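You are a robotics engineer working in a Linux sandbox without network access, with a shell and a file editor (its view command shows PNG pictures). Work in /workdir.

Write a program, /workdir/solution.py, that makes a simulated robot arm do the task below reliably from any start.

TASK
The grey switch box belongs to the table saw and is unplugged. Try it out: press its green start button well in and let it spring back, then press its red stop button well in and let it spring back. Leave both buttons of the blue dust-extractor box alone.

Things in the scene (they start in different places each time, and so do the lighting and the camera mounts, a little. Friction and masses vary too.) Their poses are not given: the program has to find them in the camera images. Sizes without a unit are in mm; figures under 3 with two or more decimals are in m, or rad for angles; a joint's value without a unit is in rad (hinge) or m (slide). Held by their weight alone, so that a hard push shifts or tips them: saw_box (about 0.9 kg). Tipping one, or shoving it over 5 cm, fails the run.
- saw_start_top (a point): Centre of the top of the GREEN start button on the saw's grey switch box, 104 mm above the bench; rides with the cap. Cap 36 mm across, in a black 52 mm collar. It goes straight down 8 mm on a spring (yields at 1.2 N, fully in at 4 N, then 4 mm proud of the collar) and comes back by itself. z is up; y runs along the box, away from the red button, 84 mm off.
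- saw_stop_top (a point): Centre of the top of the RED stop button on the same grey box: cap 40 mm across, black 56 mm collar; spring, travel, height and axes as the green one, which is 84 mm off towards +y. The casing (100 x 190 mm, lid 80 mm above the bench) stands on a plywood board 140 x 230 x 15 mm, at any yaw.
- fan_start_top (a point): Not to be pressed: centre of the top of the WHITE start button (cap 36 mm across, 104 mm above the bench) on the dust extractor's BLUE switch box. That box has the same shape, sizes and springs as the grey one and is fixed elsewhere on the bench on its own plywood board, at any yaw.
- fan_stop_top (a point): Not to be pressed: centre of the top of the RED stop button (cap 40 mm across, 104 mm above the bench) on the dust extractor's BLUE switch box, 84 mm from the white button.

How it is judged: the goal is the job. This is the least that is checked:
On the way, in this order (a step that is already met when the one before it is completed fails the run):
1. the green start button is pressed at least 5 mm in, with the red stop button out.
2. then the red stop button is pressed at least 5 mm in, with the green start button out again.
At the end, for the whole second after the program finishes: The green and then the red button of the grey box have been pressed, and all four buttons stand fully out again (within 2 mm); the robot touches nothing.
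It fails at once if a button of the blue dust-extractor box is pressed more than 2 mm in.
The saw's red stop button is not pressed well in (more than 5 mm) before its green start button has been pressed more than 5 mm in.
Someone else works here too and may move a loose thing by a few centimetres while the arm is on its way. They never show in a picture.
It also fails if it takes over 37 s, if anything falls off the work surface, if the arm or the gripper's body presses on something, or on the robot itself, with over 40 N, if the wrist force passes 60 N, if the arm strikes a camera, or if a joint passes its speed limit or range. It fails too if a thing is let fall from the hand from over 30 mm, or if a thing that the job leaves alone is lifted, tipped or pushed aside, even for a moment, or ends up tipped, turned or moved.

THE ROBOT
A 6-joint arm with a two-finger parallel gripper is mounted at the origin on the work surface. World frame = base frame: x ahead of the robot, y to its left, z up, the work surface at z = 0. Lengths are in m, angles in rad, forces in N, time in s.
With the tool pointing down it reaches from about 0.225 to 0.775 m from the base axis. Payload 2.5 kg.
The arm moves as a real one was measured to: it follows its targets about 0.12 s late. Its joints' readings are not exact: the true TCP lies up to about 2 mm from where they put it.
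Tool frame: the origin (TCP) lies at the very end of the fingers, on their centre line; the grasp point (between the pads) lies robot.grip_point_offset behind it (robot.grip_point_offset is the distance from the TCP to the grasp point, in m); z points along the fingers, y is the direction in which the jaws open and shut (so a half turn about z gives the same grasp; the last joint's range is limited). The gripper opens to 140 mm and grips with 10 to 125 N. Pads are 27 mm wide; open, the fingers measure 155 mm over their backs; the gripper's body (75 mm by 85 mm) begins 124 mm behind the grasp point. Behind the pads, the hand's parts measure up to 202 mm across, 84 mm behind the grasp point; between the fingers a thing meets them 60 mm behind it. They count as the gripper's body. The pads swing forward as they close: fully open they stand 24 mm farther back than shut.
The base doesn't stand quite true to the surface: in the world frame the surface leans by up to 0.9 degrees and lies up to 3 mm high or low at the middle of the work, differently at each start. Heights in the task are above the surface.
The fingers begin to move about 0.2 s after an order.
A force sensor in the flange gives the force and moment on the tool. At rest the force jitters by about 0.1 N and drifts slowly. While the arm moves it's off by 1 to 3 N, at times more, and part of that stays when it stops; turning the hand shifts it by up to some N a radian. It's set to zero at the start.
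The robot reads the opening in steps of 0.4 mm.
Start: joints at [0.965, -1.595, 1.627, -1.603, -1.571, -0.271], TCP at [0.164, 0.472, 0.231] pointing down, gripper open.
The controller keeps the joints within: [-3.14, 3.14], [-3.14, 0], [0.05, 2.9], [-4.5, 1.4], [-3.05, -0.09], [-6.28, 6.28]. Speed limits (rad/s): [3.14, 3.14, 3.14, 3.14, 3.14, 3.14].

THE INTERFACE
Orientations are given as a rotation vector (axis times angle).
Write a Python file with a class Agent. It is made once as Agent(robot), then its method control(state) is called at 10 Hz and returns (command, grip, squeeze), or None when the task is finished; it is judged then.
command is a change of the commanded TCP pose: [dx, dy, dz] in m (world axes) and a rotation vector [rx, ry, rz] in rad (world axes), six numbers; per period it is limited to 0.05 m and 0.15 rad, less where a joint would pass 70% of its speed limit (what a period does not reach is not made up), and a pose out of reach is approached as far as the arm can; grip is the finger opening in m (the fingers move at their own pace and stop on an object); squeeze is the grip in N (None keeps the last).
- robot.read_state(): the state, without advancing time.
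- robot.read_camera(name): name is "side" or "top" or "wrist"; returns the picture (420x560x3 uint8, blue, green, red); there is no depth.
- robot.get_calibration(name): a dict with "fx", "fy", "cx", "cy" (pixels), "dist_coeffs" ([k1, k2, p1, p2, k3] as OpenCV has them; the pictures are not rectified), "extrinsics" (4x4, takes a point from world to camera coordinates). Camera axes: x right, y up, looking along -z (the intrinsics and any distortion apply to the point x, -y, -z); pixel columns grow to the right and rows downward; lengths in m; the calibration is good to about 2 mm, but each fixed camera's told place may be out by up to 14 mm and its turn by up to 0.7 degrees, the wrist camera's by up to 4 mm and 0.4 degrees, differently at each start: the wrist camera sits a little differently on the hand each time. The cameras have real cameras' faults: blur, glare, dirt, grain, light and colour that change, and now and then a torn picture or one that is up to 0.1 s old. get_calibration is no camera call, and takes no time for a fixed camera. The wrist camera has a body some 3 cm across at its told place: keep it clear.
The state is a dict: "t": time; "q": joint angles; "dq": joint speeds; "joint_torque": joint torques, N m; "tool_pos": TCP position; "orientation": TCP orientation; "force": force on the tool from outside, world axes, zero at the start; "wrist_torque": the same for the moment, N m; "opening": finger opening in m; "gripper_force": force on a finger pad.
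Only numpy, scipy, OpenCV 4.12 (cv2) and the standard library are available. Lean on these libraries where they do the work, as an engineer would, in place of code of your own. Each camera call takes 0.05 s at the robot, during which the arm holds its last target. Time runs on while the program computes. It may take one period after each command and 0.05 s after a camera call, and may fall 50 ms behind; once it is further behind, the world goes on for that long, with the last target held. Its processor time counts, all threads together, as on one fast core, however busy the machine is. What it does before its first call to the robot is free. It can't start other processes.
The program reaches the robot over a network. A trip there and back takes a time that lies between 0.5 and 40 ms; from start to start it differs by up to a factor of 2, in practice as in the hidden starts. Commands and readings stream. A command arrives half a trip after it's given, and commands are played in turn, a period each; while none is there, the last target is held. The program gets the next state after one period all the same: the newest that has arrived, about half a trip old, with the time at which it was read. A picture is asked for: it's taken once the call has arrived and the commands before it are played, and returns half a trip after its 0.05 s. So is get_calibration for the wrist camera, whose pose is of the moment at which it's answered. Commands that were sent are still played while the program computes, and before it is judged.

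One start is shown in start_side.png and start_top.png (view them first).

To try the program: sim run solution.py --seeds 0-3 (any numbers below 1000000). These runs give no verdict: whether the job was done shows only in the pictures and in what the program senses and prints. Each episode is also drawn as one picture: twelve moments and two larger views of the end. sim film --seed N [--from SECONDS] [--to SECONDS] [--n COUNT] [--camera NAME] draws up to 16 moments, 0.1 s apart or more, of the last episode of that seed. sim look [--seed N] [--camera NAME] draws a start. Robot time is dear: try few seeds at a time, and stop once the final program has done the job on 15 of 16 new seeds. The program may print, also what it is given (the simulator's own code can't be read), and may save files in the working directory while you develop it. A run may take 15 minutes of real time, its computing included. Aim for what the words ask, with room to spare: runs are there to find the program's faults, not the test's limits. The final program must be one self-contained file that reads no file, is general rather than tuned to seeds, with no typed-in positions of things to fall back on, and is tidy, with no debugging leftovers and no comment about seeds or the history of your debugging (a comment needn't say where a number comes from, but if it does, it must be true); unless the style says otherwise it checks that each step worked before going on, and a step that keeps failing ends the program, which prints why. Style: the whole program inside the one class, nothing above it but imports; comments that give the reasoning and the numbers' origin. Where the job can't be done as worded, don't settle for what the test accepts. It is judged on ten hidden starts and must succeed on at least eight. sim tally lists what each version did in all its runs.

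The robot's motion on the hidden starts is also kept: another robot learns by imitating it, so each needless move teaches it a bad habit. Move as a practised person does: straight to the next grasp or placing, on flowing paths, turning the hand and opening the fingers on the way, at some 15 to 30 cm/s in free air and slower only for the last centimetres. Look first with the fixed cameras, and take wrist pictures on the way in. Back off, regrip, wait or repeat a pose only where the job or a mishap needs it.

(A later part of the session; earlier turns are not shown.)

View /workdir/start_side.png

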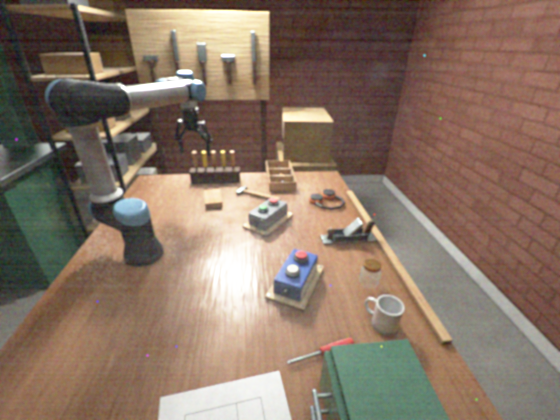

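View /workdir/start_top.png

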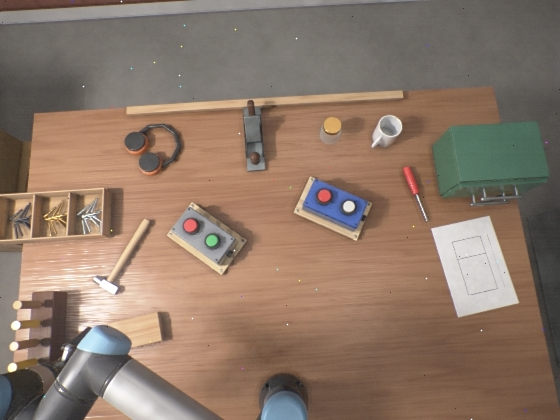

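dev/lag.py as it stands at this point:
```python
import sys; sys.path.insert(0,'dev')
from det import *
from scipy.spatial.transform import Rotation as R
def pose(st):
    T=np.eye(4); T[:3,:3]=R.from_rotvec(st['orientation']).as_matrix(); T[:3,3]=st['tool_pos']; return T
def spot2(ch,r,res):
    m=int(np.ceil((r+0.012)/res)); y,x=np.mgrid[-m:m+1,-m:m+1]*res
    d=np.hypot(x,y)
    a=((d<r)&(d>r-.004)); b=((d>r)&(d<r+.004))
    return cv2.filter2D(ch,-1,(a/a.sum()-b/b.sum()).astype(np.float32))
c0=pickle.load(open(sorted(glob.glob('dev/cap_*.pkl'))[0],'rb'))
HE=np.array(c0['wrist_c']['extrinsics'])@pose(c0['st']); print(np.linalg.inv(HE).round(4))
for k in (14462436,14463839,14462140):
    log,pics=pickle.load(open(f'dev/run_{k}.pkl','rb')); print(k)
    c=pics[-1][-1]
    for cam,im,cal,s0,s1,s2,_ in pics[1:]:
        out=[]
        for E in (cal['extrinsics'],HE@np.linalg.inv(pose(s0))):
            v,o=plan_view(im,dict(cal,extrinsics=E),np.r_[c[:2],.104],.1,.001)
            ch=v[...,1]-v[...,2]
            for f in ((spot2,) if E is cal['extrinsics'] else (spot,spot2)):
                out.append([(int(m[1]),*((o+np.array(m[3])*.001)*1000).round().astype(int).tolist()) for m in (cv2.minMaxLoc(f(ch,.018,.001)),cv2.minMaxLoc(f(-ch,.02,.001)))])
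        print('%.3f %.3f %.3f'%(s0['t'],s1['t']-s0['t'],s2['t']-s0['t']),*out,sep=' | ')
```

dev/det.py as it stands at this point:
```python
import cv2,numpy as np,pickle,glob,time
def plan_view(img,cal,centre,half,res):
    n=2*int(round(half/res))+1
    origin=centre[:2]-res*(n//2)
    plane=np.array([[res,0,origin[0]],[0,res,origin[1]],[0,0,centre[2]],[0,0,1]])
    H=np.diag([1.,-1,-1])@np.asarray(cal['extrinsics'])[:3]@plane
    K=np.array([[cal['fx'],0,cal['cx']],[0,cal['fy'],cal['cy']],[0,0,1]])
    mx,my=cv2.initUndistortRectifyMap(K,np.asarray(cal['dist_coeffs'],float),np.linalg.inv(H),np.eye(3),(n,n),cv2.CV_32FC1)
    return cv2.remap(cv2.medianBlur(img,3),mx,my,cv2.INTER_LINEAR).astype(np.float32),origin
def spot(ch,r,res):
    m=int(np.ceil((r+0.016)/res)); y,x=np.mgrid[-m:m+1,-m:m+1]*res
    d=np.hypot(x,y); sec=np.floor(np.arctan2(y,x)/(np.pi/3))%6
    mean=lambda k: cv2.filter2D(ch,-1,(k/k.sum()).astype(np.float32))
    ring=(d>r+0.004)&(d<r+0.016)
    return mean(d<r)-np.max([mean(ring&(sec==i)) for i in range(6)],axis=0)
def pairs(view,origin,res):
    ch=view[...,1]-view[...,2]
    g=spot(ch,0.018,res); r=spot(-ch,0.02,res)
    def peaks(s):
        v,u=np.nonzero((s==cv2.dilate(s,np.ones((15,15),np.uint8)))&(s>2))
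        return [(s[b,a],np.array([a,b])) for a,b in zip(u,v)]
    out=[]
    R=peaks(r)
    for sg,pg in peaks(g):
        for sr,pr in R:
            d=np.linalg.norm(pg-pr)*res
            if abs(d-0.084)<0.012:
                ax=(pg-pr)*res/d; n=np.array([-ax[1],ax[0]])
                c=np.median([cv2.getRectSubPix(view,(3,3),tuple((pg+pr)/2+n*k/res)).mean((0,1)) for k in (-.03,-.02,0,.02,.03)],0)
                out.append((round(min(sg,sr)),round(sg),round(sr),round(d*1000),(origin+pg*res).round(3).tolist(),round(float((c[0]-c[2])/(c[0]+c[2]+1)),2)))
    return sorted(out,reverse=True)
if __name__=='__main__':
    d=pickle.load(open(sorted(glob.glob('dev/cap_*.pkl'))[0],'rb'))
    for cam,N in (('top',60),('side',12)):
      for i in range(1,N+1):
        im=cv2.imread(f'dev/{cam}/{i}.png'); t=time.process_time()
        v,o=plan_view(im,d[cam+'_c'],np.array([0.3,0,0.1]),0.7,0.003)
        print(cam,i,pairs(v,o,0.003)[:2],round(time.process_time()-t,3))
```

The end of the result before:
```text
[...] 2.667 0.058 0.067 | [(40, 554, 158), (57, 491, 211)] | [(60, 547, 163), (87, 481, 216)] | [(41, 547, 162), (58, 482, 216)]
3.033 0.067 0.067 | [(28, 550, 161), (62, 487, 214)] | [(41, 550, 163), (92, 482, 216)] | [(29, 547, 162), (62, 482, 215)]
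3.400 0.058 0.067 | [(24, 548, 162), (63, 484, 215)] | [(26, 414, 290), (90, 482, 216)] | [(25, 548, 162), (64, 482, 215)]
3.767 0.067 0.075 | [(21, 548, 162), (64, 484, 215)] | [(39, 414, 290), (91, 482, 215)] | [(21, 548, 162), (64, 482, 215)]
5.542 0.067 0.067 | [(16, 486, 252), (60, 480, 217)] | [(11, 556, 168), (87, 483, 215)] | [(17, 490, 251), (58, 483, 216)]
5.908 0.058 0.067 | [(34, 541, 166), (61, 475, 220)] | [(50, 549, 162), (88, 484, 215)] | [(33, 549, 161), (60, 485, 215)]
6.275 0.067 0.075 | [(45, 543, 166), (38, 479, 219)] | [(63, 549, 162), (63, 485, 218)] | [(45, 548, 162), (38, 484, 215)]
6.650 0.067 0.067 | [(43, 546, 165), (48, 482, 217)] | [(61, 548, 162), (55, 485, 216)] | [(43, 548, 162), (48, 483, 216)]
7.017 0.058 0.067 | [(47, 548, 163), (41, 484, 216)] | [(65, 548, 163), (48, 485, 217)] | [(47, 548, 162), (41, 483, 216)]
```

```bash
cd /workdir; cat > solution.py <<'E'
import cv2
import numpy as np
from scipy.interpolate import BPoly, interp1d
from scipy.spatial.transform import Rotation


class Agent:
    """Presses the green and then the red button of the saw's grey switch box.

    A fixed camera finds the box, wrist pictures on the way in correct the aim,
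    and the shut fingertips press each cap by touch. The steps are generators
    that yield one command a period and return None, or what went wrong.
    Units are m, s, N and rad.
    """

    UP = np.array([0.0, 0.0, 1.0])
    PERIOD = 0.1
    TRIES = 3

    # The buttons, as the task describes them.
    GREEN, RED = 0, 1
    NAMES = ("green start button", "red stop button")
    CAP_RADIUS = (0.018, 0.020)
    CAP_HEIGHT = 0.104
    CAP_SPACING = 0.084
    TRAVEL = 0.008
    PRELOAD = 1.2
    SPRING_RATE = (4.0 - PRELOAD) / TRAVEL

    CRUISE = 0.27
    # Touch is noticed up to a period late and the arm trails its target by
    # up to 1.5 periods: at this speed that takes about 6 of the 8 mm of travel.
    TOUCH_SPEED = 0.025
    SQUEEZE = 40.0  # holds the fingertips together while they push

    def __init__(self, robot):
        self.robot = robot
        self.state = None
        self.target = None  # commanded TCP position
        self.mount = None   # takes tool coordinates to the wrist camera's
        self.caps = None    # centres of the caps' tops: green, red
        self.aimed = False  # whether the wrist camera has confirmed them
        self.job = self._job()

    def control(self, state):
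        self.state = state
        return next(self.job, None)

    # ---------------------------------------------------------------- the job

    def _job(self):
        self.target = np.array(self.state["tool_pos"], float)
        # The arm is still at rest, so the state and the camera pose agree.
        self.mount = self.robot.get_calibration("wrist")["extrinsics"] @ self._tool_pose()
        # The side camera sees the caps small and aslant, so it comes second.
        if not any(self._look(camera) for camera in ("top", "top", "side") * 2):
            print("Stopped: the fixed cameras show no grey box with a green and a red button.")
            return

        for button, name in enumerate(self.NAMES):
            for attempt in range(self.TRIES):
                if attempt:
                    approach = self._come_down_again(button)
                elif button == self.GREEN:
                    approach = self._reach_for_green()
                else:
                    approach = self._hop_to_red()
                fault = (yield from approach) or (yield from self._press(button))
                if not fault:
                    break
                print(f"Try {attempt + 1} at the {name} failed: {fault}.")
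                # Up and away from the camera's side, so the hand hides neither cap.
                self.aimed = False
                yield from self._withdraw(0.09, back=0.04)
            else:
                print(f"Stopped: the {name} could not be worked in {self.TRIES} tries.")
                return
        yield from self._withdraw(0.05)

    def _reach_for_green(self):
        """Go level from the start, high above the blue box, and curve down."""
        # The bench's height and lean and the TCP's error add up to about 9 mm.
        end = self.caps[self.GREEN] + 0.012 * self.UP
        lead = (end - self.target) * [0.4, 0.4, 0.0]
        path = self._curve([self.target + lead, end + 0.14 * self.UP, end])
        # Pictures some 16, 6 and 1 cm from the end: the first takes out the
        # fixed camera's error, the others catch a box that has been moved.
        return self._approach(self.GREEN, path, (12, 8, 3), self._turn_square_to_box())

    def _hop_to_red(self):
        """A low arc; the height is known from touching the green cap."""
        end = self.caps[self.RED] + 0.005 * self.UP
        path = self._curve([self.target + 0.03 * self.UP, end + 0.035 * self.UP, end])
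        return self._approach(self.RED, path, (3,))

    def _come_down_again(self, button):
        end = self.caps[button] + 0.012 * self.UP
        path = self._curve([end + 0.06 * self.UP, end])
        return self._approach(button, path, (len(path), 3))

    def _approach(self, button, path, look_at, turn=0.0):
        """Follow the path to a cap, bending it to where the wrist camera sees it.

        Each picture holds the arm up a little, so they are taken only when the
        number of periods still to go is in look_at.
        """
        turns = iter(np.diff(turn * self._ease(int(0.75 * len(path))), prepend=0.0))
        detours = 0
        while len(path):
            before = self.caps[button].copy()
            if len(path) in look_at and self._look("wrist"):
                self.aimed = True
                shift = self.caps[button] - before
                # Allow a period for each 6 mm of shift. If that draws out the
                # descent, the last picture comes round again and checks the aim.
                periods = 2 + int(np.ceil(np.linalg.norm(shift) / 0.006))
                if periods > len(path):
                    detours += 1
                    if detours > self.TRIES:
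                        return "the box is somewhere else in each picture"
                    path = interp1d(np.linspace(0, 1, len(path) + 1), [self.target, *path],
                                    axis=0)(np.linspace(0, 1, periods + 1)[1:])
                path[:periods] += np.outer(self._ease(periods), shift)
                path[periods:] += shift
            yield self._move_to(path[0], next(turns, 0.0))
            path = path[1:]
        if not self.aimed:
            return "the wrist camera does not show the buttons"
        if self.state["opening"] > 0.003:
            return "the fingers have not shut"
        return None

    def _press(self, button):
        """Feel for the cap, push it in by its whole travel and let it out."""
        step = self.TOUCH_SPEED * self.PERIOD
        # The wrist force has an offset that changes as the hand moves and turns.
        free_force = self.state["force"][2]

        # The collar is 12 mm below the cap's top: any lower, this is a miss.
        while not self._touching():
            if self._height() < self.caps[button, 2] - 0.011:
                return "there was no cap under the fingertips"
            yield self._move_to(self.target - step * self.UP)
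        # The spring's load tells how far in the cap already is.
        sunk = (self._tip_load() - self.PRELOAD) / self.SPRING_RATE
        top = self._height() + np.clip(sunk, 0.0, step)

        # Go to the end stop and no farther: past it the force was measured to
        # rise by over 10 N a millimetre. The spring alone never passes 4 N.
        bottom = top - self.TRAVEL
        deadline = self.state["t"] + 1.5
        while self._height() > bottom + 0.001:
            if self.state["force"][2] - free_force > 10.0 or self.state["t"] > deadline:
                return "the fingertips were stopped before the cap was well in"
            yield self._move_to(self.target - min(step, self.target[2] - bottom) * self.UP)

        # A cap that springs back keeps pushing on the rising fingertips, so it
        # is last felt no more than a step (and 1 mm for error) below its top.
        lowest = last_felt = self._height()
        deadline = self.state["t"] + 1.5
        while self._height() < top and self.state["t"] < deadline:
            yield self._move_to(self.target + step * self.UP)
            lowest = min(lowest, self._height())
            if self._touching():
                last_felt = self._height()
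        if top - last_felt > step + 0.001:
            return "the cap did not spring back"
        self.caps[:, 2] = top
        print(f"The {self.NAMES[button]} went {1000 * (top - lowest):.1f} mm in and sprang back.")
        return None

    def _withdraw(self, rise, back=0.0):
        end = self.target + rise * self.UP - back * self._tool_pose()[:3, 0]
        for point in self._curve([self.target + 0.5 * rise * self.UP, end], braking=6.0):
            yield self._move_to(point)

    # ----------------------------------------------------------------- motion

    def _move_to(self, point, turn=0.0):
        """One period's command. The fingers shut on the way and stay shut."""
        command = np.r_[point - self.target, 0.0, 0.0, turn]
        self.target = np.array(point)
        return command, 0.0, self.SQUEEZE

    def _curve(self, controls, braking=2.5):
        """Waypoints, one a period, on a Bezier curve from the present target.

        It speeds up at 0.6 m/s^2 and slows in proportion to the distance left
        (braking, in 1/s). Both ends are at the touch speed, so that a curve
        flows into a press and out of it.
        """
        points = BPoly(np.array([self.target, *controls])[:, None], [0, 1])(np.linspace(0, 1, 400))
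        lengths = np.linalg.norm(np.diff(points, axis=0), axis=1)
        gone = np.r_[0.0, np.cumsum(lengths)]
        speed = np.minimum(np.sqrt(self.TOUCH_SPEED ** 2 + 2 * 0.6 * gone),
                           self.TOUCH_SPEED + braking * (gone[-1] - gone)).clip(max=self.CRUISE)
        times = np.r_[0.0, np.cumsum(2 * lengths / (speed[1:] + speed[:-1]))]
        periods = int(np.ceil(times[-1] / self.PERIOD))
        return interp1d(times, points, axis=0)(np.linspace(0, times[-1], periods + 1)[1:])

    @staticmethod
    def _ease(periods):
        """A smooth rise to 1, one value a period."""
        return 0.5 - 0.5 * np.cos(np.pi * np.arange(1, periods + 1) / periods)

    def _turn_square_to_box(self):
        """The turn that puts the caps side by side in the wrist picture.

        The camera sits on the tool's +x side and the hand hides what lies on
        the other. Of the two square headings, the one that faces away from the
        base needs the least of the last joint.
        """
        green, red = self.caps
        wanted = np.cross(self.UP, green - red)
        if wanted @ green < 0:
            wanted = -wanted
        present = self._tool_pose()[:3, 0]

        def from_outward(v):
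            return np.arctan2(np.cross(green, v)[2], green[:2] @ v[:2])

        return from_outward(wanted) - from_outward(present)

    # ------------------------------------------------------------------ touch

    def _tool_pose(self):
        pose = np.eye(4)
        pose[:3, :3] = Rotation.from_rotvec(self.state["orientation"]).as_matrix()
        pose[:3, 3] = self.state["tool_pos"]
        return pose

    def _height(self):
        return self.state["tool_pos"][2]

    def _tip_load(self):
        """The push on the shut fingertips. Each pad was measured to read half
        of it, without the wrist sensor's offset and noise."""
        return 2.0 * self.state["gripper_force"]

    def _touching(self):
        return self._tip_load() > 0.5 * self.PRELOAD

    # ------------------------------------------------------------------ sight

    def _look(self, camera):
        """Take a picture; if it shows both caps, update them and return True."""
        picture = self.robot.read_camera(camera)
        if camera == "wrist":
            # On the move, a picture was measured to match the state read just
            # before it better than the pose that is told after it.
            calibration = dict(self.wrist_lens,
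                               extrinsics=self.mount @ np.linalg.inv(self._tool_pose()))
            centre, half_width, cell = self.caps.mean(axis=0), 0.17, 0.0015
        else:
            # Everything within the arm's reach.
            calibration = self.robot.get_calibration(camera)
            centre, half_width, cell = self.CAP_HEIGHT * self.UP, 0.82, 0.004
        corner = centre - [half_width, half_width, 0.0]
        view = self._plan_view(picture, calibration, corner, cell, int(2 * half_width / cell))
        cells = self._find_caps(view, cell)
        if cells is None:
            return False
        self.caps = corner + cell * np.c_[cells, [0, 0]]
        return True

    @staticmethod
    def _plan_view(picture, calibration, corner, cell, size):
        """Redraw a picture as a map of the level plane through corner (columns
        along x, rows along y). There the caps are discs of their true size."""
        map_to_world = np.c_[[cell, 0, 0, 0], [0, cell, 0, 0], [*corner, 1]]
        map_to_ray = np.diag([1, -1, -1]) @ np.asarray(calibration["extrinsics"])[:3] @ map_to_world
        lens = np.array([[calibration["fx"], 0, calibration["cx"]],
                         [0, calibration["fy"], calibration["cy"]], [0, 0, 1]])
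        maps = cv2.initUndistortRectifyMap(lens, np.asarray(calibration["dist_coeffs"], float),
                                           np.linalg.inv(map_to_ray), np.eye(3),
                                           (size, size), cv2.CV_32FC1)
        # The median takes out hot pixels.
        return cv2.remap(cv2.medianBlur(picture, 3), *maps, cv2.INTER_LINEAR).astype(np.float32)

    def _find_caps(self, view, cell):
        """The clearest green and red disc 84 mm apart on a grey lid, or None."""
        greenness = view[..., 1] - view[..., 2]
        greens = self._find_discs(greenness, self.CAP_RADIUS[self.GREEN], cell)
        reds = self._find_discs(-greenness, self.CAP_RADIUS[self.RED], cell)
        # In sample top pictures the true pair's contrast was 35 or more.
        best, best_contrast = None, 18.0
        for green, green_contrast in greens:
            for red, red_contrast in reds:
                along = green - red
                contrast = np.sqrt(green_contrast * red_contrast)
                if (contrast <= best_contrast
                        or abs(cell * np.linalg.norm(along) - self.CAP_SPACING) > 0.010):
                    continue
                # The lid between the caps must be neither blue nor wood-coloured.
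                across = np.outer(np.linspace(-0.35, 0.35, 15), [-along[1], along[0]])
                columns, rows = np.rint((green + red) / 2 + across).astype(int).T
                lid_blue, _, lid_red = np.median(view[rows, columns], axis=0)
                if abs(lid_blue - lid_red) < 10 + 0.15 * (lid_blue + lid_red):
                    best, best_contrast = np.array([green, red]), contrast
        return best

    @staticmethod
    def _find_discs(shade, radius, cell):
        """List (column and row, contrast) of the discs that stand out in shade.

        A disc is compared with the collar and lid around it, which cancels
        colour casts and haze. It has to beat every sixth of that ring, which
        the ends and corners of larger things do not.
        """
        reach = int(np.ceil((radius + 0.016) / cell))
        y, x = cell * np.mgrid[-reach:reach + 1, -reach:reach + 1]
        outside = np.hypot(x, y) - radius
        sixth = np.floor(np.arctan2(y, x) / (np.pi / 3)) % 6

        def mean(mask):
            return cv2.filter2D(shade, -1, (mask / mask.sum()).astype(np.float32))

        ring = (outside > 0.004) & (outside < 0.016)
        contrast = mean(outside < 0) - np.max([mean(ring & (sixth == i)) for i in range(6)], axis=0)
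        peaks = (contrast > 6) & (contrast == cv2.dilate(contrast, np.ones((reach, reach), np.uint8)))
        # The step at the rim gives the centre even when fingertips hide part of the cap.
        rim = mean(abs(outside + 0.002) < 0.002) - mean(abs(outside - 0.002) < 0.002)
        near = int(np.ceil(0.007 / cell))
        discs = []
        for row, column in np.argwhere(peaks[reach:-reach, reach:-reach]) + reach:
            patch = rim[row - near:row + near + 1, column - near:column + near + 1]
            centre = np.array([column, row]) - near + cv2.minMaxLoc(patch)[3]
            discs.append((centre, contrast[row, column]))
        return discs
E
python3 - <<'E'
s=open('/workdir/solution.py').read()
s=s.replace('''        self.target = None  # commanded TCP position
        self.mount = None   # takes tool coordinates to the wrist camera's
        self.caps = None    # centres of the caps' tops: green, red
        self.aimed = False  # whether the wrist camera has confirmed them
''','''        self.wrist_at_start = robot.get_calibration("wrist")
        self.target = None  # commanded TCP position
        self.mount = None   # takes tool coordinates to the wrist camera's
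        self.caps = None    # centres of the caps' tops: green, red
        self.aimed = False  # whether the wrist camera has confirmed them
''').replace('self.robot.get_calibration("wrist")["extrinsics"]','self.wrist_at_start["extrinsics"]').replace('self.wrist_lens','self.wrist_at_start')
open('/workdir/solution.py','w').write(s)
E
cat > dev/wrap.py <<'E'

import pickle, time
Base=Agent
class Agent(Base):
    def __init__(s,r):
        s.log=[]; s.pics=[]
        class R:
            get_calibration=staticmethod(r.get_calibration)
            @staticmethod
            def read_camera(n):
                s.im=r.read_camera(n); return s.im
        super().__init__(R)
    def control(s,st):
        c=super().control(st); s.log.append((st,s.target.copy()))
        if c is None:
            k=int(time.time()*1000)%100000000
            pickle.dump((s.log,s.pics),open(f'/workdir/dev/log_{k}.pkl','wb')); print('saved',k,'top',round(s.caps[0,2]*1000,1))
        return c
    def _look(s,cam):
        b=None if s.caps is None else s.caps.copy()
        ok=super()._look(cam); s.pics.append((cam,s.im,s.state,b,ok))
        print(cam,round(s.state['t'],2),(s.state['tool_pos']*1000).round(),ok and (s.caps[:,:2]*1000).round().tolist(), ok and b is not None and (np.linalg.norm(s.caps-b,axis=1)*1000).round())
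        return ok
E
cat > dev/off.py <<'E'
import sys,pickle,glob,cv2,numpy as np; sys.path[:0]=['.','dev']
from solution import Agent; import det
d=pickle.load(open(sorted(glob.glob('dev/cap_*.pkl'))[0],'rb'))
class R:
    def get_calibration(s,n): return d[n+'_c']
    def read_camera(s,n): return s.im
for cam,N in (('top',60),('side',12)):
    out=[]
    for i in range(1,N+1):
        r=R(); r.im=cv2.imread(f'dev/{cam}/{i}.png'); a=Agent(r)
        ref=det.pairs(*det.plan_view(r.im,d[cam+'_c'],np.array([.5,0,.1]),.45,.003),.003)[0][4]
        out.append(round(np.linalg.norm(a.caps[0,:2]-ref)*1000) if a._look(cam) else None)
    print(cam,out)
E
python3 dev/off.py; cat solution.py dev/wrap.py > dev/try.py; sim run dev/try.py --seeds 3-6
```

```text
top [3, 2, 2, 1, 4, 2, 1, 4, 3, 2, 1, 3, 1, 2, 2, 2, 2, 3, 2, 2, 3, 1, 2, 2, 2, 1, 4, 3, 1, 2, 2, 1, 4, 3, 2, 1, 3, 1, 1, 3, 1, 4, 1, 1, 4, 2, 2, 1, 2, 2, 4, 2, 3, 1, 4, 2, 3, 1, 3, 3]
side [2, None, None, None, 5, 3, 2, None, 1, 0, 8, 4]
seed 3: ran (9.94 s, 0.11 s of it while the program computed)
  peaks (forces smoothed over 0.04 s; joint_speed as a share of its limit): {'wrist_N': 3.54, 'joint_speed': 0.26}
  printed:
    top 0.01 [164. 472. 231.] [[460.0, -196.0], [524.0, -256.0]] False
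    wrist 2.67 [400. -59. 213.] [[462.0, -180.0], [523.0, -237.0]] [16. 19.]
    wrist 3.13 [ 441. -141.  182.] [[462.0, -183.0], [523.0, -240.0]] [4. 4.]
    wrist 3.7 [ 460. -181.  134.] [[464.0, -185.0], [524.0, -242.0]] [3. 2.]
    The green start button went 7.3 mm in and sprang back.
    wrist 6.57 [ 518. -237.  120.] [[462.0, -187.0], [524.0, -244.0]] [3. 2.]
    The red stop button went 7.3 mm in and sprang back.
    saved 15020832 top 100.4
seed 4: ran (9.24 s, 0.1 s of it while the program computed)
  peaks (forces smoothed over 0.04 s; joint_speed as a share of its limit): {'wrist_N': 4.04, 'joint_speed': 0.17}
  printed:
    top 0.01 [164. 472. 231.] [[636.0, 184.0], [576.0, 240.0]] False
    wrist 2.08 [518. 256. 218.] [[643.0, 189.0], [582.0, 245.0]] [9. 7.]
    wrist 2.54 [605. 210. 185.] [[643.0, 186.0], [582.0, 243.0]] [3. 1.]
    wrist 3.1 [641. 187. 134.] [[645.0, 186.0], [583.0, 243.0]] [2. 2.]
    The green start button went 7.4 mm in and sprang back.
    wrist 5.77 [589. 237. 126.] [[645.0, 187.0], [585.0, 244.0]] [1. 2.]
    The red stop button went 7.6 mm in and sprang back.
    saved 15020991 top 106.6
seed 5: ran (8.64 s, 0.11 s of it while the program computed)
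  peaks (forces smoothed over 0.04 s; joint_speed as a share of its limit): {'wrist_N': 3.91, 'joint_speed': 0.31}
  printed:
    top 0.01 [164. 472. 231.] [[468.0, 200.0], [536.0, 248.0]] False
    wrist 1.48 [363. 295. 225.] [[470.0, 207.0], [538.0, 255.0]] [7. 7.]
    wrist 1.93 [439. 233. 192.] [[469.0, 205.0], [536.0, 253.0]] [2. 2.]
    wrist 2.5 [467. 206. 135.] [[469.0, 203.0], [538.0, 253.0]] [2. 2.]
    The green start button went 7.4 mm in and sprang back.
    wrist 5.17 [531. 248. 126.] [[469.0, 203.0], [538.0, 250.0]] [1. 3.]
    The red stop button went 7.6 mm in and sprang back.
    saved 15019972 top 106.7
seed 6: ran (8.85 s, 0.11 s of it while the program computed)
  peaks (forces smoothed over 0.04 s; joint_speed as a share of its limit): {'wrist_N': 4.55, 'joint_speed': 0.26}
  printed:
    top 0.01 [164. 472. 231.] [[572.0, 228.0], [532.0, 156.0]] False
    wrist 1.78 [455. 299. 222.] [[576.0, 234.0], [537.0, 159.0]] [7. 5.]
    wrist 2.25 [540. 253. 187.] [[574.0, 235.0], [534.0, 158.0]] [2. 2.]
    wrist 2.82 [572. 235. 134.] [[574.0, 233.0], [534.0, 157.0]] [2. 1.]
    The green start button went 7.4 mm in and sprang back.
    wrist 5.38 [538. 164. 127.] [[575.0, 235.0], [536.0, 159.0]] [2. 2.]
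    The red stop button went 7.5 mm in and sprang back.
    saved 15021485 top 107.1
seed 3 drawn, picture: /workdir/pics/film_9_3.png
seed 4 drawn, picture: /workdir/pics/film_9_4.png
seed 5 drawn, picture: /workdir/pics/film_9_5.png
seed 6 drawn, picture: /workdir/pics/film_9_6.png
4 run
```

```bash
cd /workdir; cat > dev/tr.py <<'E'
import pickle,sys,numpy as np
np.set_printoptions(precision=1,suppress=True,linewidth=150)
log,pics=pickle.load(open(f'dev/log_{sys.argv[1]}.pkl','rb'))
for (a,_),(st,p) in zip(log,log[1:]):
    print('%.2f'%st['t'],p*1000,st['tool_pos']*1000,'v %.0f'%(1000*np.linalg.norm(st['tool_pos']-a['tool_pos'])/(st['t']-a['t'])),'fz %.1f pad %.2f op %.0f q6 %.2f'%(st['force'][2],st['gripper_force'],st['opening']*1000,st['q'][5]))
E
python3 dev/tr.py 15020832; sim film --seed 3 --from 3.8 --to 8.6 --n 16 --camera wrist
```

View /workdir/pics/film_9_5.png

```text
0.28 [171.  457.1 231.2] [164.6 471.6 231.2] v 3 fz -0.2 pad 0.00 op 140 q6 -0.27
0.38 [177.9 441.6 231.3] [166.4 467.3 231.1] v 46 fz -1.2 pad 0.00 op 140 q6 -0.28
0.47 [187.1 420.7 231.5] [170.5 458.2 231.2] v 100 fz -0.7 pad 0.00 op 120 q6 -0.29
0.57 [197.8 396.4 231.7] [177.  443.9 231.3] v 158 fz 0.2 pad 0.00 op 95 q6 -0.32
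0.68 [208.6 372.1 231.9] [185.8 424.4 231.5] v 213 fz -0.7 pad 0.00 op 70 q6 -0.35
0.78 [219.4 347.8 232.2] [196.1 401.5 231.8] v 251 fz -1.6 pad 0.00 op 45 q6 -0.39
0.88 [230.1 323.5 232.5] [206.8 377.5 232.1] v 263 fz -0.9 pad 0.00 op 20 q6 -0.44
0.97 [240.9 299.2 232.7] [217.6 353.2 232.4] v 265 fz -1.2 pad 0.00 op 0 q6 -0.48
1.07 [251.6 274.9 232.8] [228.3 328.9 232.6] v 266 fz -1.3 pad 0.00 op 0 q6 -0.53
1.18 [262.4 250.6 232.9] [239.1 304.6 232.8] v 266 fz -0.6 pad 0.00 op 0 q6 -0.58
1.27 [273.2 226.2 232.9] [249.9 280.4 232.9] v 266 fz -0.9 pad 0.00 op 0 q6 -0.64
1.38 [283.9 201.9 232.7] [260.6 256.1 233. ] v 266 fz 0.4 pad 0.00 op 0 q6 -0.69
1.48 [294.7 177.6 232.4] [271.4 231.8 232.9] v 265 fz -0.9 pad 0.00 op 0 q6 -0.75
1.57 [305.4 153.3 231.9] [282.1 207.5 232.8] v 265 fz -0.1 pad 0.00 op 0 q6 -0.80
1.68 [316.2 129.  231.2] [292.9 183.3 232.5] v 265 fz -0.0 pad 0.00 op 0 q6 -0.86
1.77 [326.9 104.7 230.3] [303.6 159.  232.1] v 265 fz -0.3 pad 0.00 op 0 q6 -0.92
1.88 [337.7  80.4 229.1] [314.4 134.8 231.4] v 265 fz -1.6 pad 0.00 op 0 q6 -0.97
1.98 [348.4  56.1 227.5] [325.1 110.5 230.5] v 265 fz -0.1 pad 0.00 op 0 q6 -1.02
2.08 [359.2  31.9 225.6] [335.8  86.2 229.3] v 266 fz -0.3 pad 0.00 op 0 q6 -1.07
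2.17 [369.9   7.7 223.2] [346.6  62.  227.8] v 266 fz -1.5 pad 0.00 op 0 q6 -1.12
2.27 [380.6 -16.5 220.2] [357.3  37.7 226. ] v 266 fz -0.8 pad 0.00 op 0 q6 -1.16
2.38 [391.2 -40.6 216.6] [368.   13.5 223.7] v 266 fz 0.2 pad 0.00 op 0 q6 -1.21
2.48 [401.8 -64.5 212.1] [378.6 -10.7 220.9] v 266 fz -0.4 pad 0.00 op 0 q6 -1.25
2.58 [412.3 -88.3 206.5] [389.3 -34.8 217.4] v 266 fz -1.2 pad 0.00 op 0 q6 -1.28
2.67 [ 422.9 -110.2  199.6] [399.9 -58.8 213.1] v 266 fz -1.8 pad 0.00 op 0 q6 -1.32
2.83 [ 433.4 -129.1  190.7] [412.4 -87.7 206.4] v 204 fz 0.6 pad 0.00 op 0 q6 -1.36
2.93 [ 443.  -145.   179.8] [ 421.3 -105.7  200.8] v 208 fz -0.5 pad 0.00 op 0 q6 -1.38
3.03 [ 450.1 -156.1  168.6] [ 431.3 -124.3  192.5] v 228 fz -0.6 pad 0.00 op 0 q6 -1.40
3.13 [ 454.9 -165.9  157.9] [ 440.7 -140.5  182.2] v 214 fz -0.5 pad 0.00 op 0 q6 -1.42
3.30 [ 458.  -174.3  148.1] [ 449.8 -155.9  168.5] v 135 fz 0.0 pad 0.00 op 0 q6 -1.44
3.40 [ 459.9 -179.2  139.6] [ 453.9 -164.   160. ] v 123 fz -0.4 pad 0.00 op 0 q6 -1.45
3.50 [ 460.9 -181.5  132.6] [ 457.1 -172.   150.5] v 129 fz -0.7 pad 0.00 op 0 q6 -1.46
3.60 [ 461.4 -182.6  126.9] [ 459.2 -177.5  141.7] v 106 fz -0.5 pad 0.00 op 0 q6 -1.46
3.70 [ 462.1 -183.7  122.4] [ 460.4 -180.6  134.4] v 81 fz -0.8 pad 0.00 op 0 q6 -1.47
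3.87 [ 463.  -184.9  118.8] [ 461.3 -182.6  127. ] v 46 fz -0.3 pad 0.00 op 0 q6 -1.47
3.97 [ 463.5 -185.5  116. ] [ 462.  -183.5  123.3] v 38 fz -0.2 pad 0.00 op 0 q6 -1.47
4.07 [ 463.5 -185.5  113.5] [ 462.8 -184.6  119.7] v 38 fz -0.2 pad 0.00 op 0 q6 -1.47
4.17 [ 463.5 -185.5  111. ] [ 463.3 -185.3  116.7] v 31 fz -0.3 pad 0.00 op 0 q6 -1.47
4.27 [ 463.5 -185.5  108.5] [ 463.4 -185.5  114.1] v 26 fz -0.4 pad 0.00 op 0 q6 -1.47
4.37 [ 463.5 -185.5  106. ] [ 463.5 -185.5  111.5] v 25 fz -0.0 pad 0.00 op 0 q6 -1.47
4.47 [ 463.5 -185.5  103.5] [ 463.5 -185.5  109. ] v 25 fz 0.1 pad 0.00 op 0 q6 -1.47
4.57 [ 463.5 -185.5  101. ] [ 463.5 -185.5  106.5] v 25 fz -0.1 pad 0.00 op 0 q6 -1.47
4.67 [ 463.5 -185.5   98.5] [ 463.5 -185.5  104.1] v 25 fz -0.4 pad 0.00 op 0 q6 -1.47
4.77 [ 463.5 -185.5   96. ] [ 463.5 -185.5  101.6] v 25 fz -0.4 pad 0.00 op 0 q6 -1.47
4.87 [ 463.5 -185.5   93.5] [ 463.5 -185.5   99.1] v 25 fz 1.2 pad 0.69 op -0 q6 -1.47
4.97 [ 463.5 -185.5   91.6] [ 463.6 -185.5   96.7] v 24 fz 1.5 pad 1.11 op -0 q6 -1.47
5.07 [ 463.5 -185.5   91.6] [ 463.6 -185.5   94.3] v 24 fz 2.7 pad 1.52 op -0 q6 -1.47
5.17 [ 463.5 -185.5   94.1] [ 463.6 -185.5   92.5] v 18 fz 2.5 pad 1.81 op -0 q6 -1.47
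5.27 [ 463.5 -185.5   96.6] [ 463.6 -185.5   92.3] v 2 fz 2.3 pad 1.83 op -0 q6 -1.47
5.37 [ 463.5 -185.5   99.1] [ 463.6 -185.5   93.9] v 16 fz 2.5 pad 1.53 op -0 q6 -1.47
5.47 [ 463.5 -185.5  101.6] [ 463.6 -185.5   96.2] v 23 fz 1.4 pad 1.13 op -0 q6 -1.47
5.57 [ 463.5 -185.5  104.1] [ 463.5 -185.5   98.6] v 24 fz 0.7 pad 0.71 op -0 q6 -1.47
5.67 [ 464.1 -186.1  109.1] [ 463.5 -185.5  101.1] v 24 fz -0.5 pad 0.00 op -0 q6 -1.47
5.77 [ 468.4 -190.2  117.6] [ 463.5 -185.6  103.8] v 28 fz -0.7 pad 0.00 op -0 q6 -1.47
5.87 [ 478.5 -199.7  125.1] [ 464.4 -186.3  108.5] v 48 fz -1.6 pad 0.00 op -0 q6 -1.47
5.97 [ 491.1 -211.7  128.5] [ 468.5 -190.1  115.8] v 92 fz -0.4 pad 0.00 op -0 q6 -1.47
6.07 [ 501.3 -221.4  128.4] [ 477.2 -198.3  123.1] v 140 fz 0.0 pad 0.00 op -0 q6 -1.47
6.17 [ 509.2 -228.9  126.2] [ 488.4 -209.   127.3] v 161 fz 0.4 pad 0.00 op -0 q6 -1.48
6.27 [ 515.1 -234.5  122.8] [ 498.7 -218.9  128. ] v 143 fz -0.4 pad 0.00 op -0 q6 -1.48
6.37 [ 519.1 -238.3  118.7] [ 507.  -226.9  126.4] v 117 fz -0.6 pad 0.00 op -0 q6 -1.48
6.47 [ 521.6 -240.7  114.5] [ 513.3 -232.9  123.4] v 92 fz -0.5 pad 0.00 op -0 q6 -1.48
6.57 [ 523.1 -242.4  110.6] [ 517.8 -237.2  119.6] v 73 fz 0.1 pad 0.00 op -0 q6 -1.48
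6.73 [ 524.1 -243.9  107.3] [ 521.4 -240.6  114.4] v 43 fz 0.0 pad 0.00 op -0 q6 -1.49
6.83 [ 524.5 -244.5  104.6] [ 522.8 -242.   111.4] v 37 fz -0.6 pad 0.00 op -0 q6 -1.49
6.93 [ 524.5 -244.5  102.1] [ 523.8 -243.4  108.1] v 37 fz -0.5 pad 0.00 op -0 q6 -1.49
7.03 [ 524.5 -244.5   99.6] [ 524.3 -244.2  105.2] v 30 fz -0.4 pad 0.00 op -0 q6 -1.49
7.13 [ 524.5 -244.5   97.1] [ 524.4 -244.4  102.6] v 26 fz -1.2 pad 0.00 op -0 q6 -1.49
7.23 [ 524.5 -244.5   94.6] [ 524.5 -244.5  100.2] v 25 fz 0.8 pad 0.64 op -0 q6 -1.49
7.33 [ 524.5 -244.5   92.4] [ 524.5 -244.5   97.8] v 24 fz 1.9 pad 1.06 op -0 q6 -1.49
7.43 [ 524.5 -244.5   92.4] [ 524.6 -244.5   95.4] v 24 fz 2.1 pad 1.47 op -0 q6 -1.49
7.53 [ 524.5 -244.5   94.9] [ 524.6 -244.5   93.4] v 19 fz 2.7 pad 1.80 op -0 q6 -1.49
7.63 [ 524.5 -244.5   97.4] [ 524.6 -244.5   93.1] v 3 fz 2.7 pad 1.83 op -0 q6 -1.49
7.73 [ 524.5 -244.5   99.9] [ 524.6 -244.5   94.8] v 17 fz 2.6 pad 1.53 op -0 q6 -1.49
7.83 [ 524.5 -244.5  102.4] [ 524.6 -244.5   97.1] v 23 fz 1.2 pad 1.13 op -0 q6 -1.49
7.93 [ 524.5 -244.5  104.9] [ 524.5 -244.5   99.5] v 24 fz 1.0 pad 0.71 op -0 q6 -1.49
8.03 [ 524.5 -244.5  110.1] [ 524.5 -244.5  101.9] v 25 fz -0.6 pad 0.00 op -0 q6 -1.49
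8.13 [ 524.5 -244.5  120.7] [ 524.4 -244.5  104.7] v 27 fz -1.3 pad 0.00 op -0 q6 -1.49
8.23 [ 524.5 -244.5  135.8] [ 524.4 -244.4  109.7] v 50 fz -1.6 pad 0.00 op -0 q6 -1.49
8.33 [ 524.5 -244.5  146. ] [ 524.4 -244.4  119.1] v 94 fz -1.7 pad 0.00 op -0 q6 -1.49
8.43 [ 524.5 -244.5  151.7] [ 524.6 -244.6  132.1] v 130 fz 0.1 pad 0.00 op -0 q6 -1.49
8.53 [ 524.5 -244.5  154.9] [ 524.7 -244.6  142.9] v 108 fz -0.5 pad 0.00 op -0 q6 -1.49
8.63 [ 524.5 -244.5  154.9] [ 524.6 -244.6  149.8] v 69 fz -0.7 pad 0.00 op -0 q6 -1.49
picture: /workdir/pics/part_0_3.png
```

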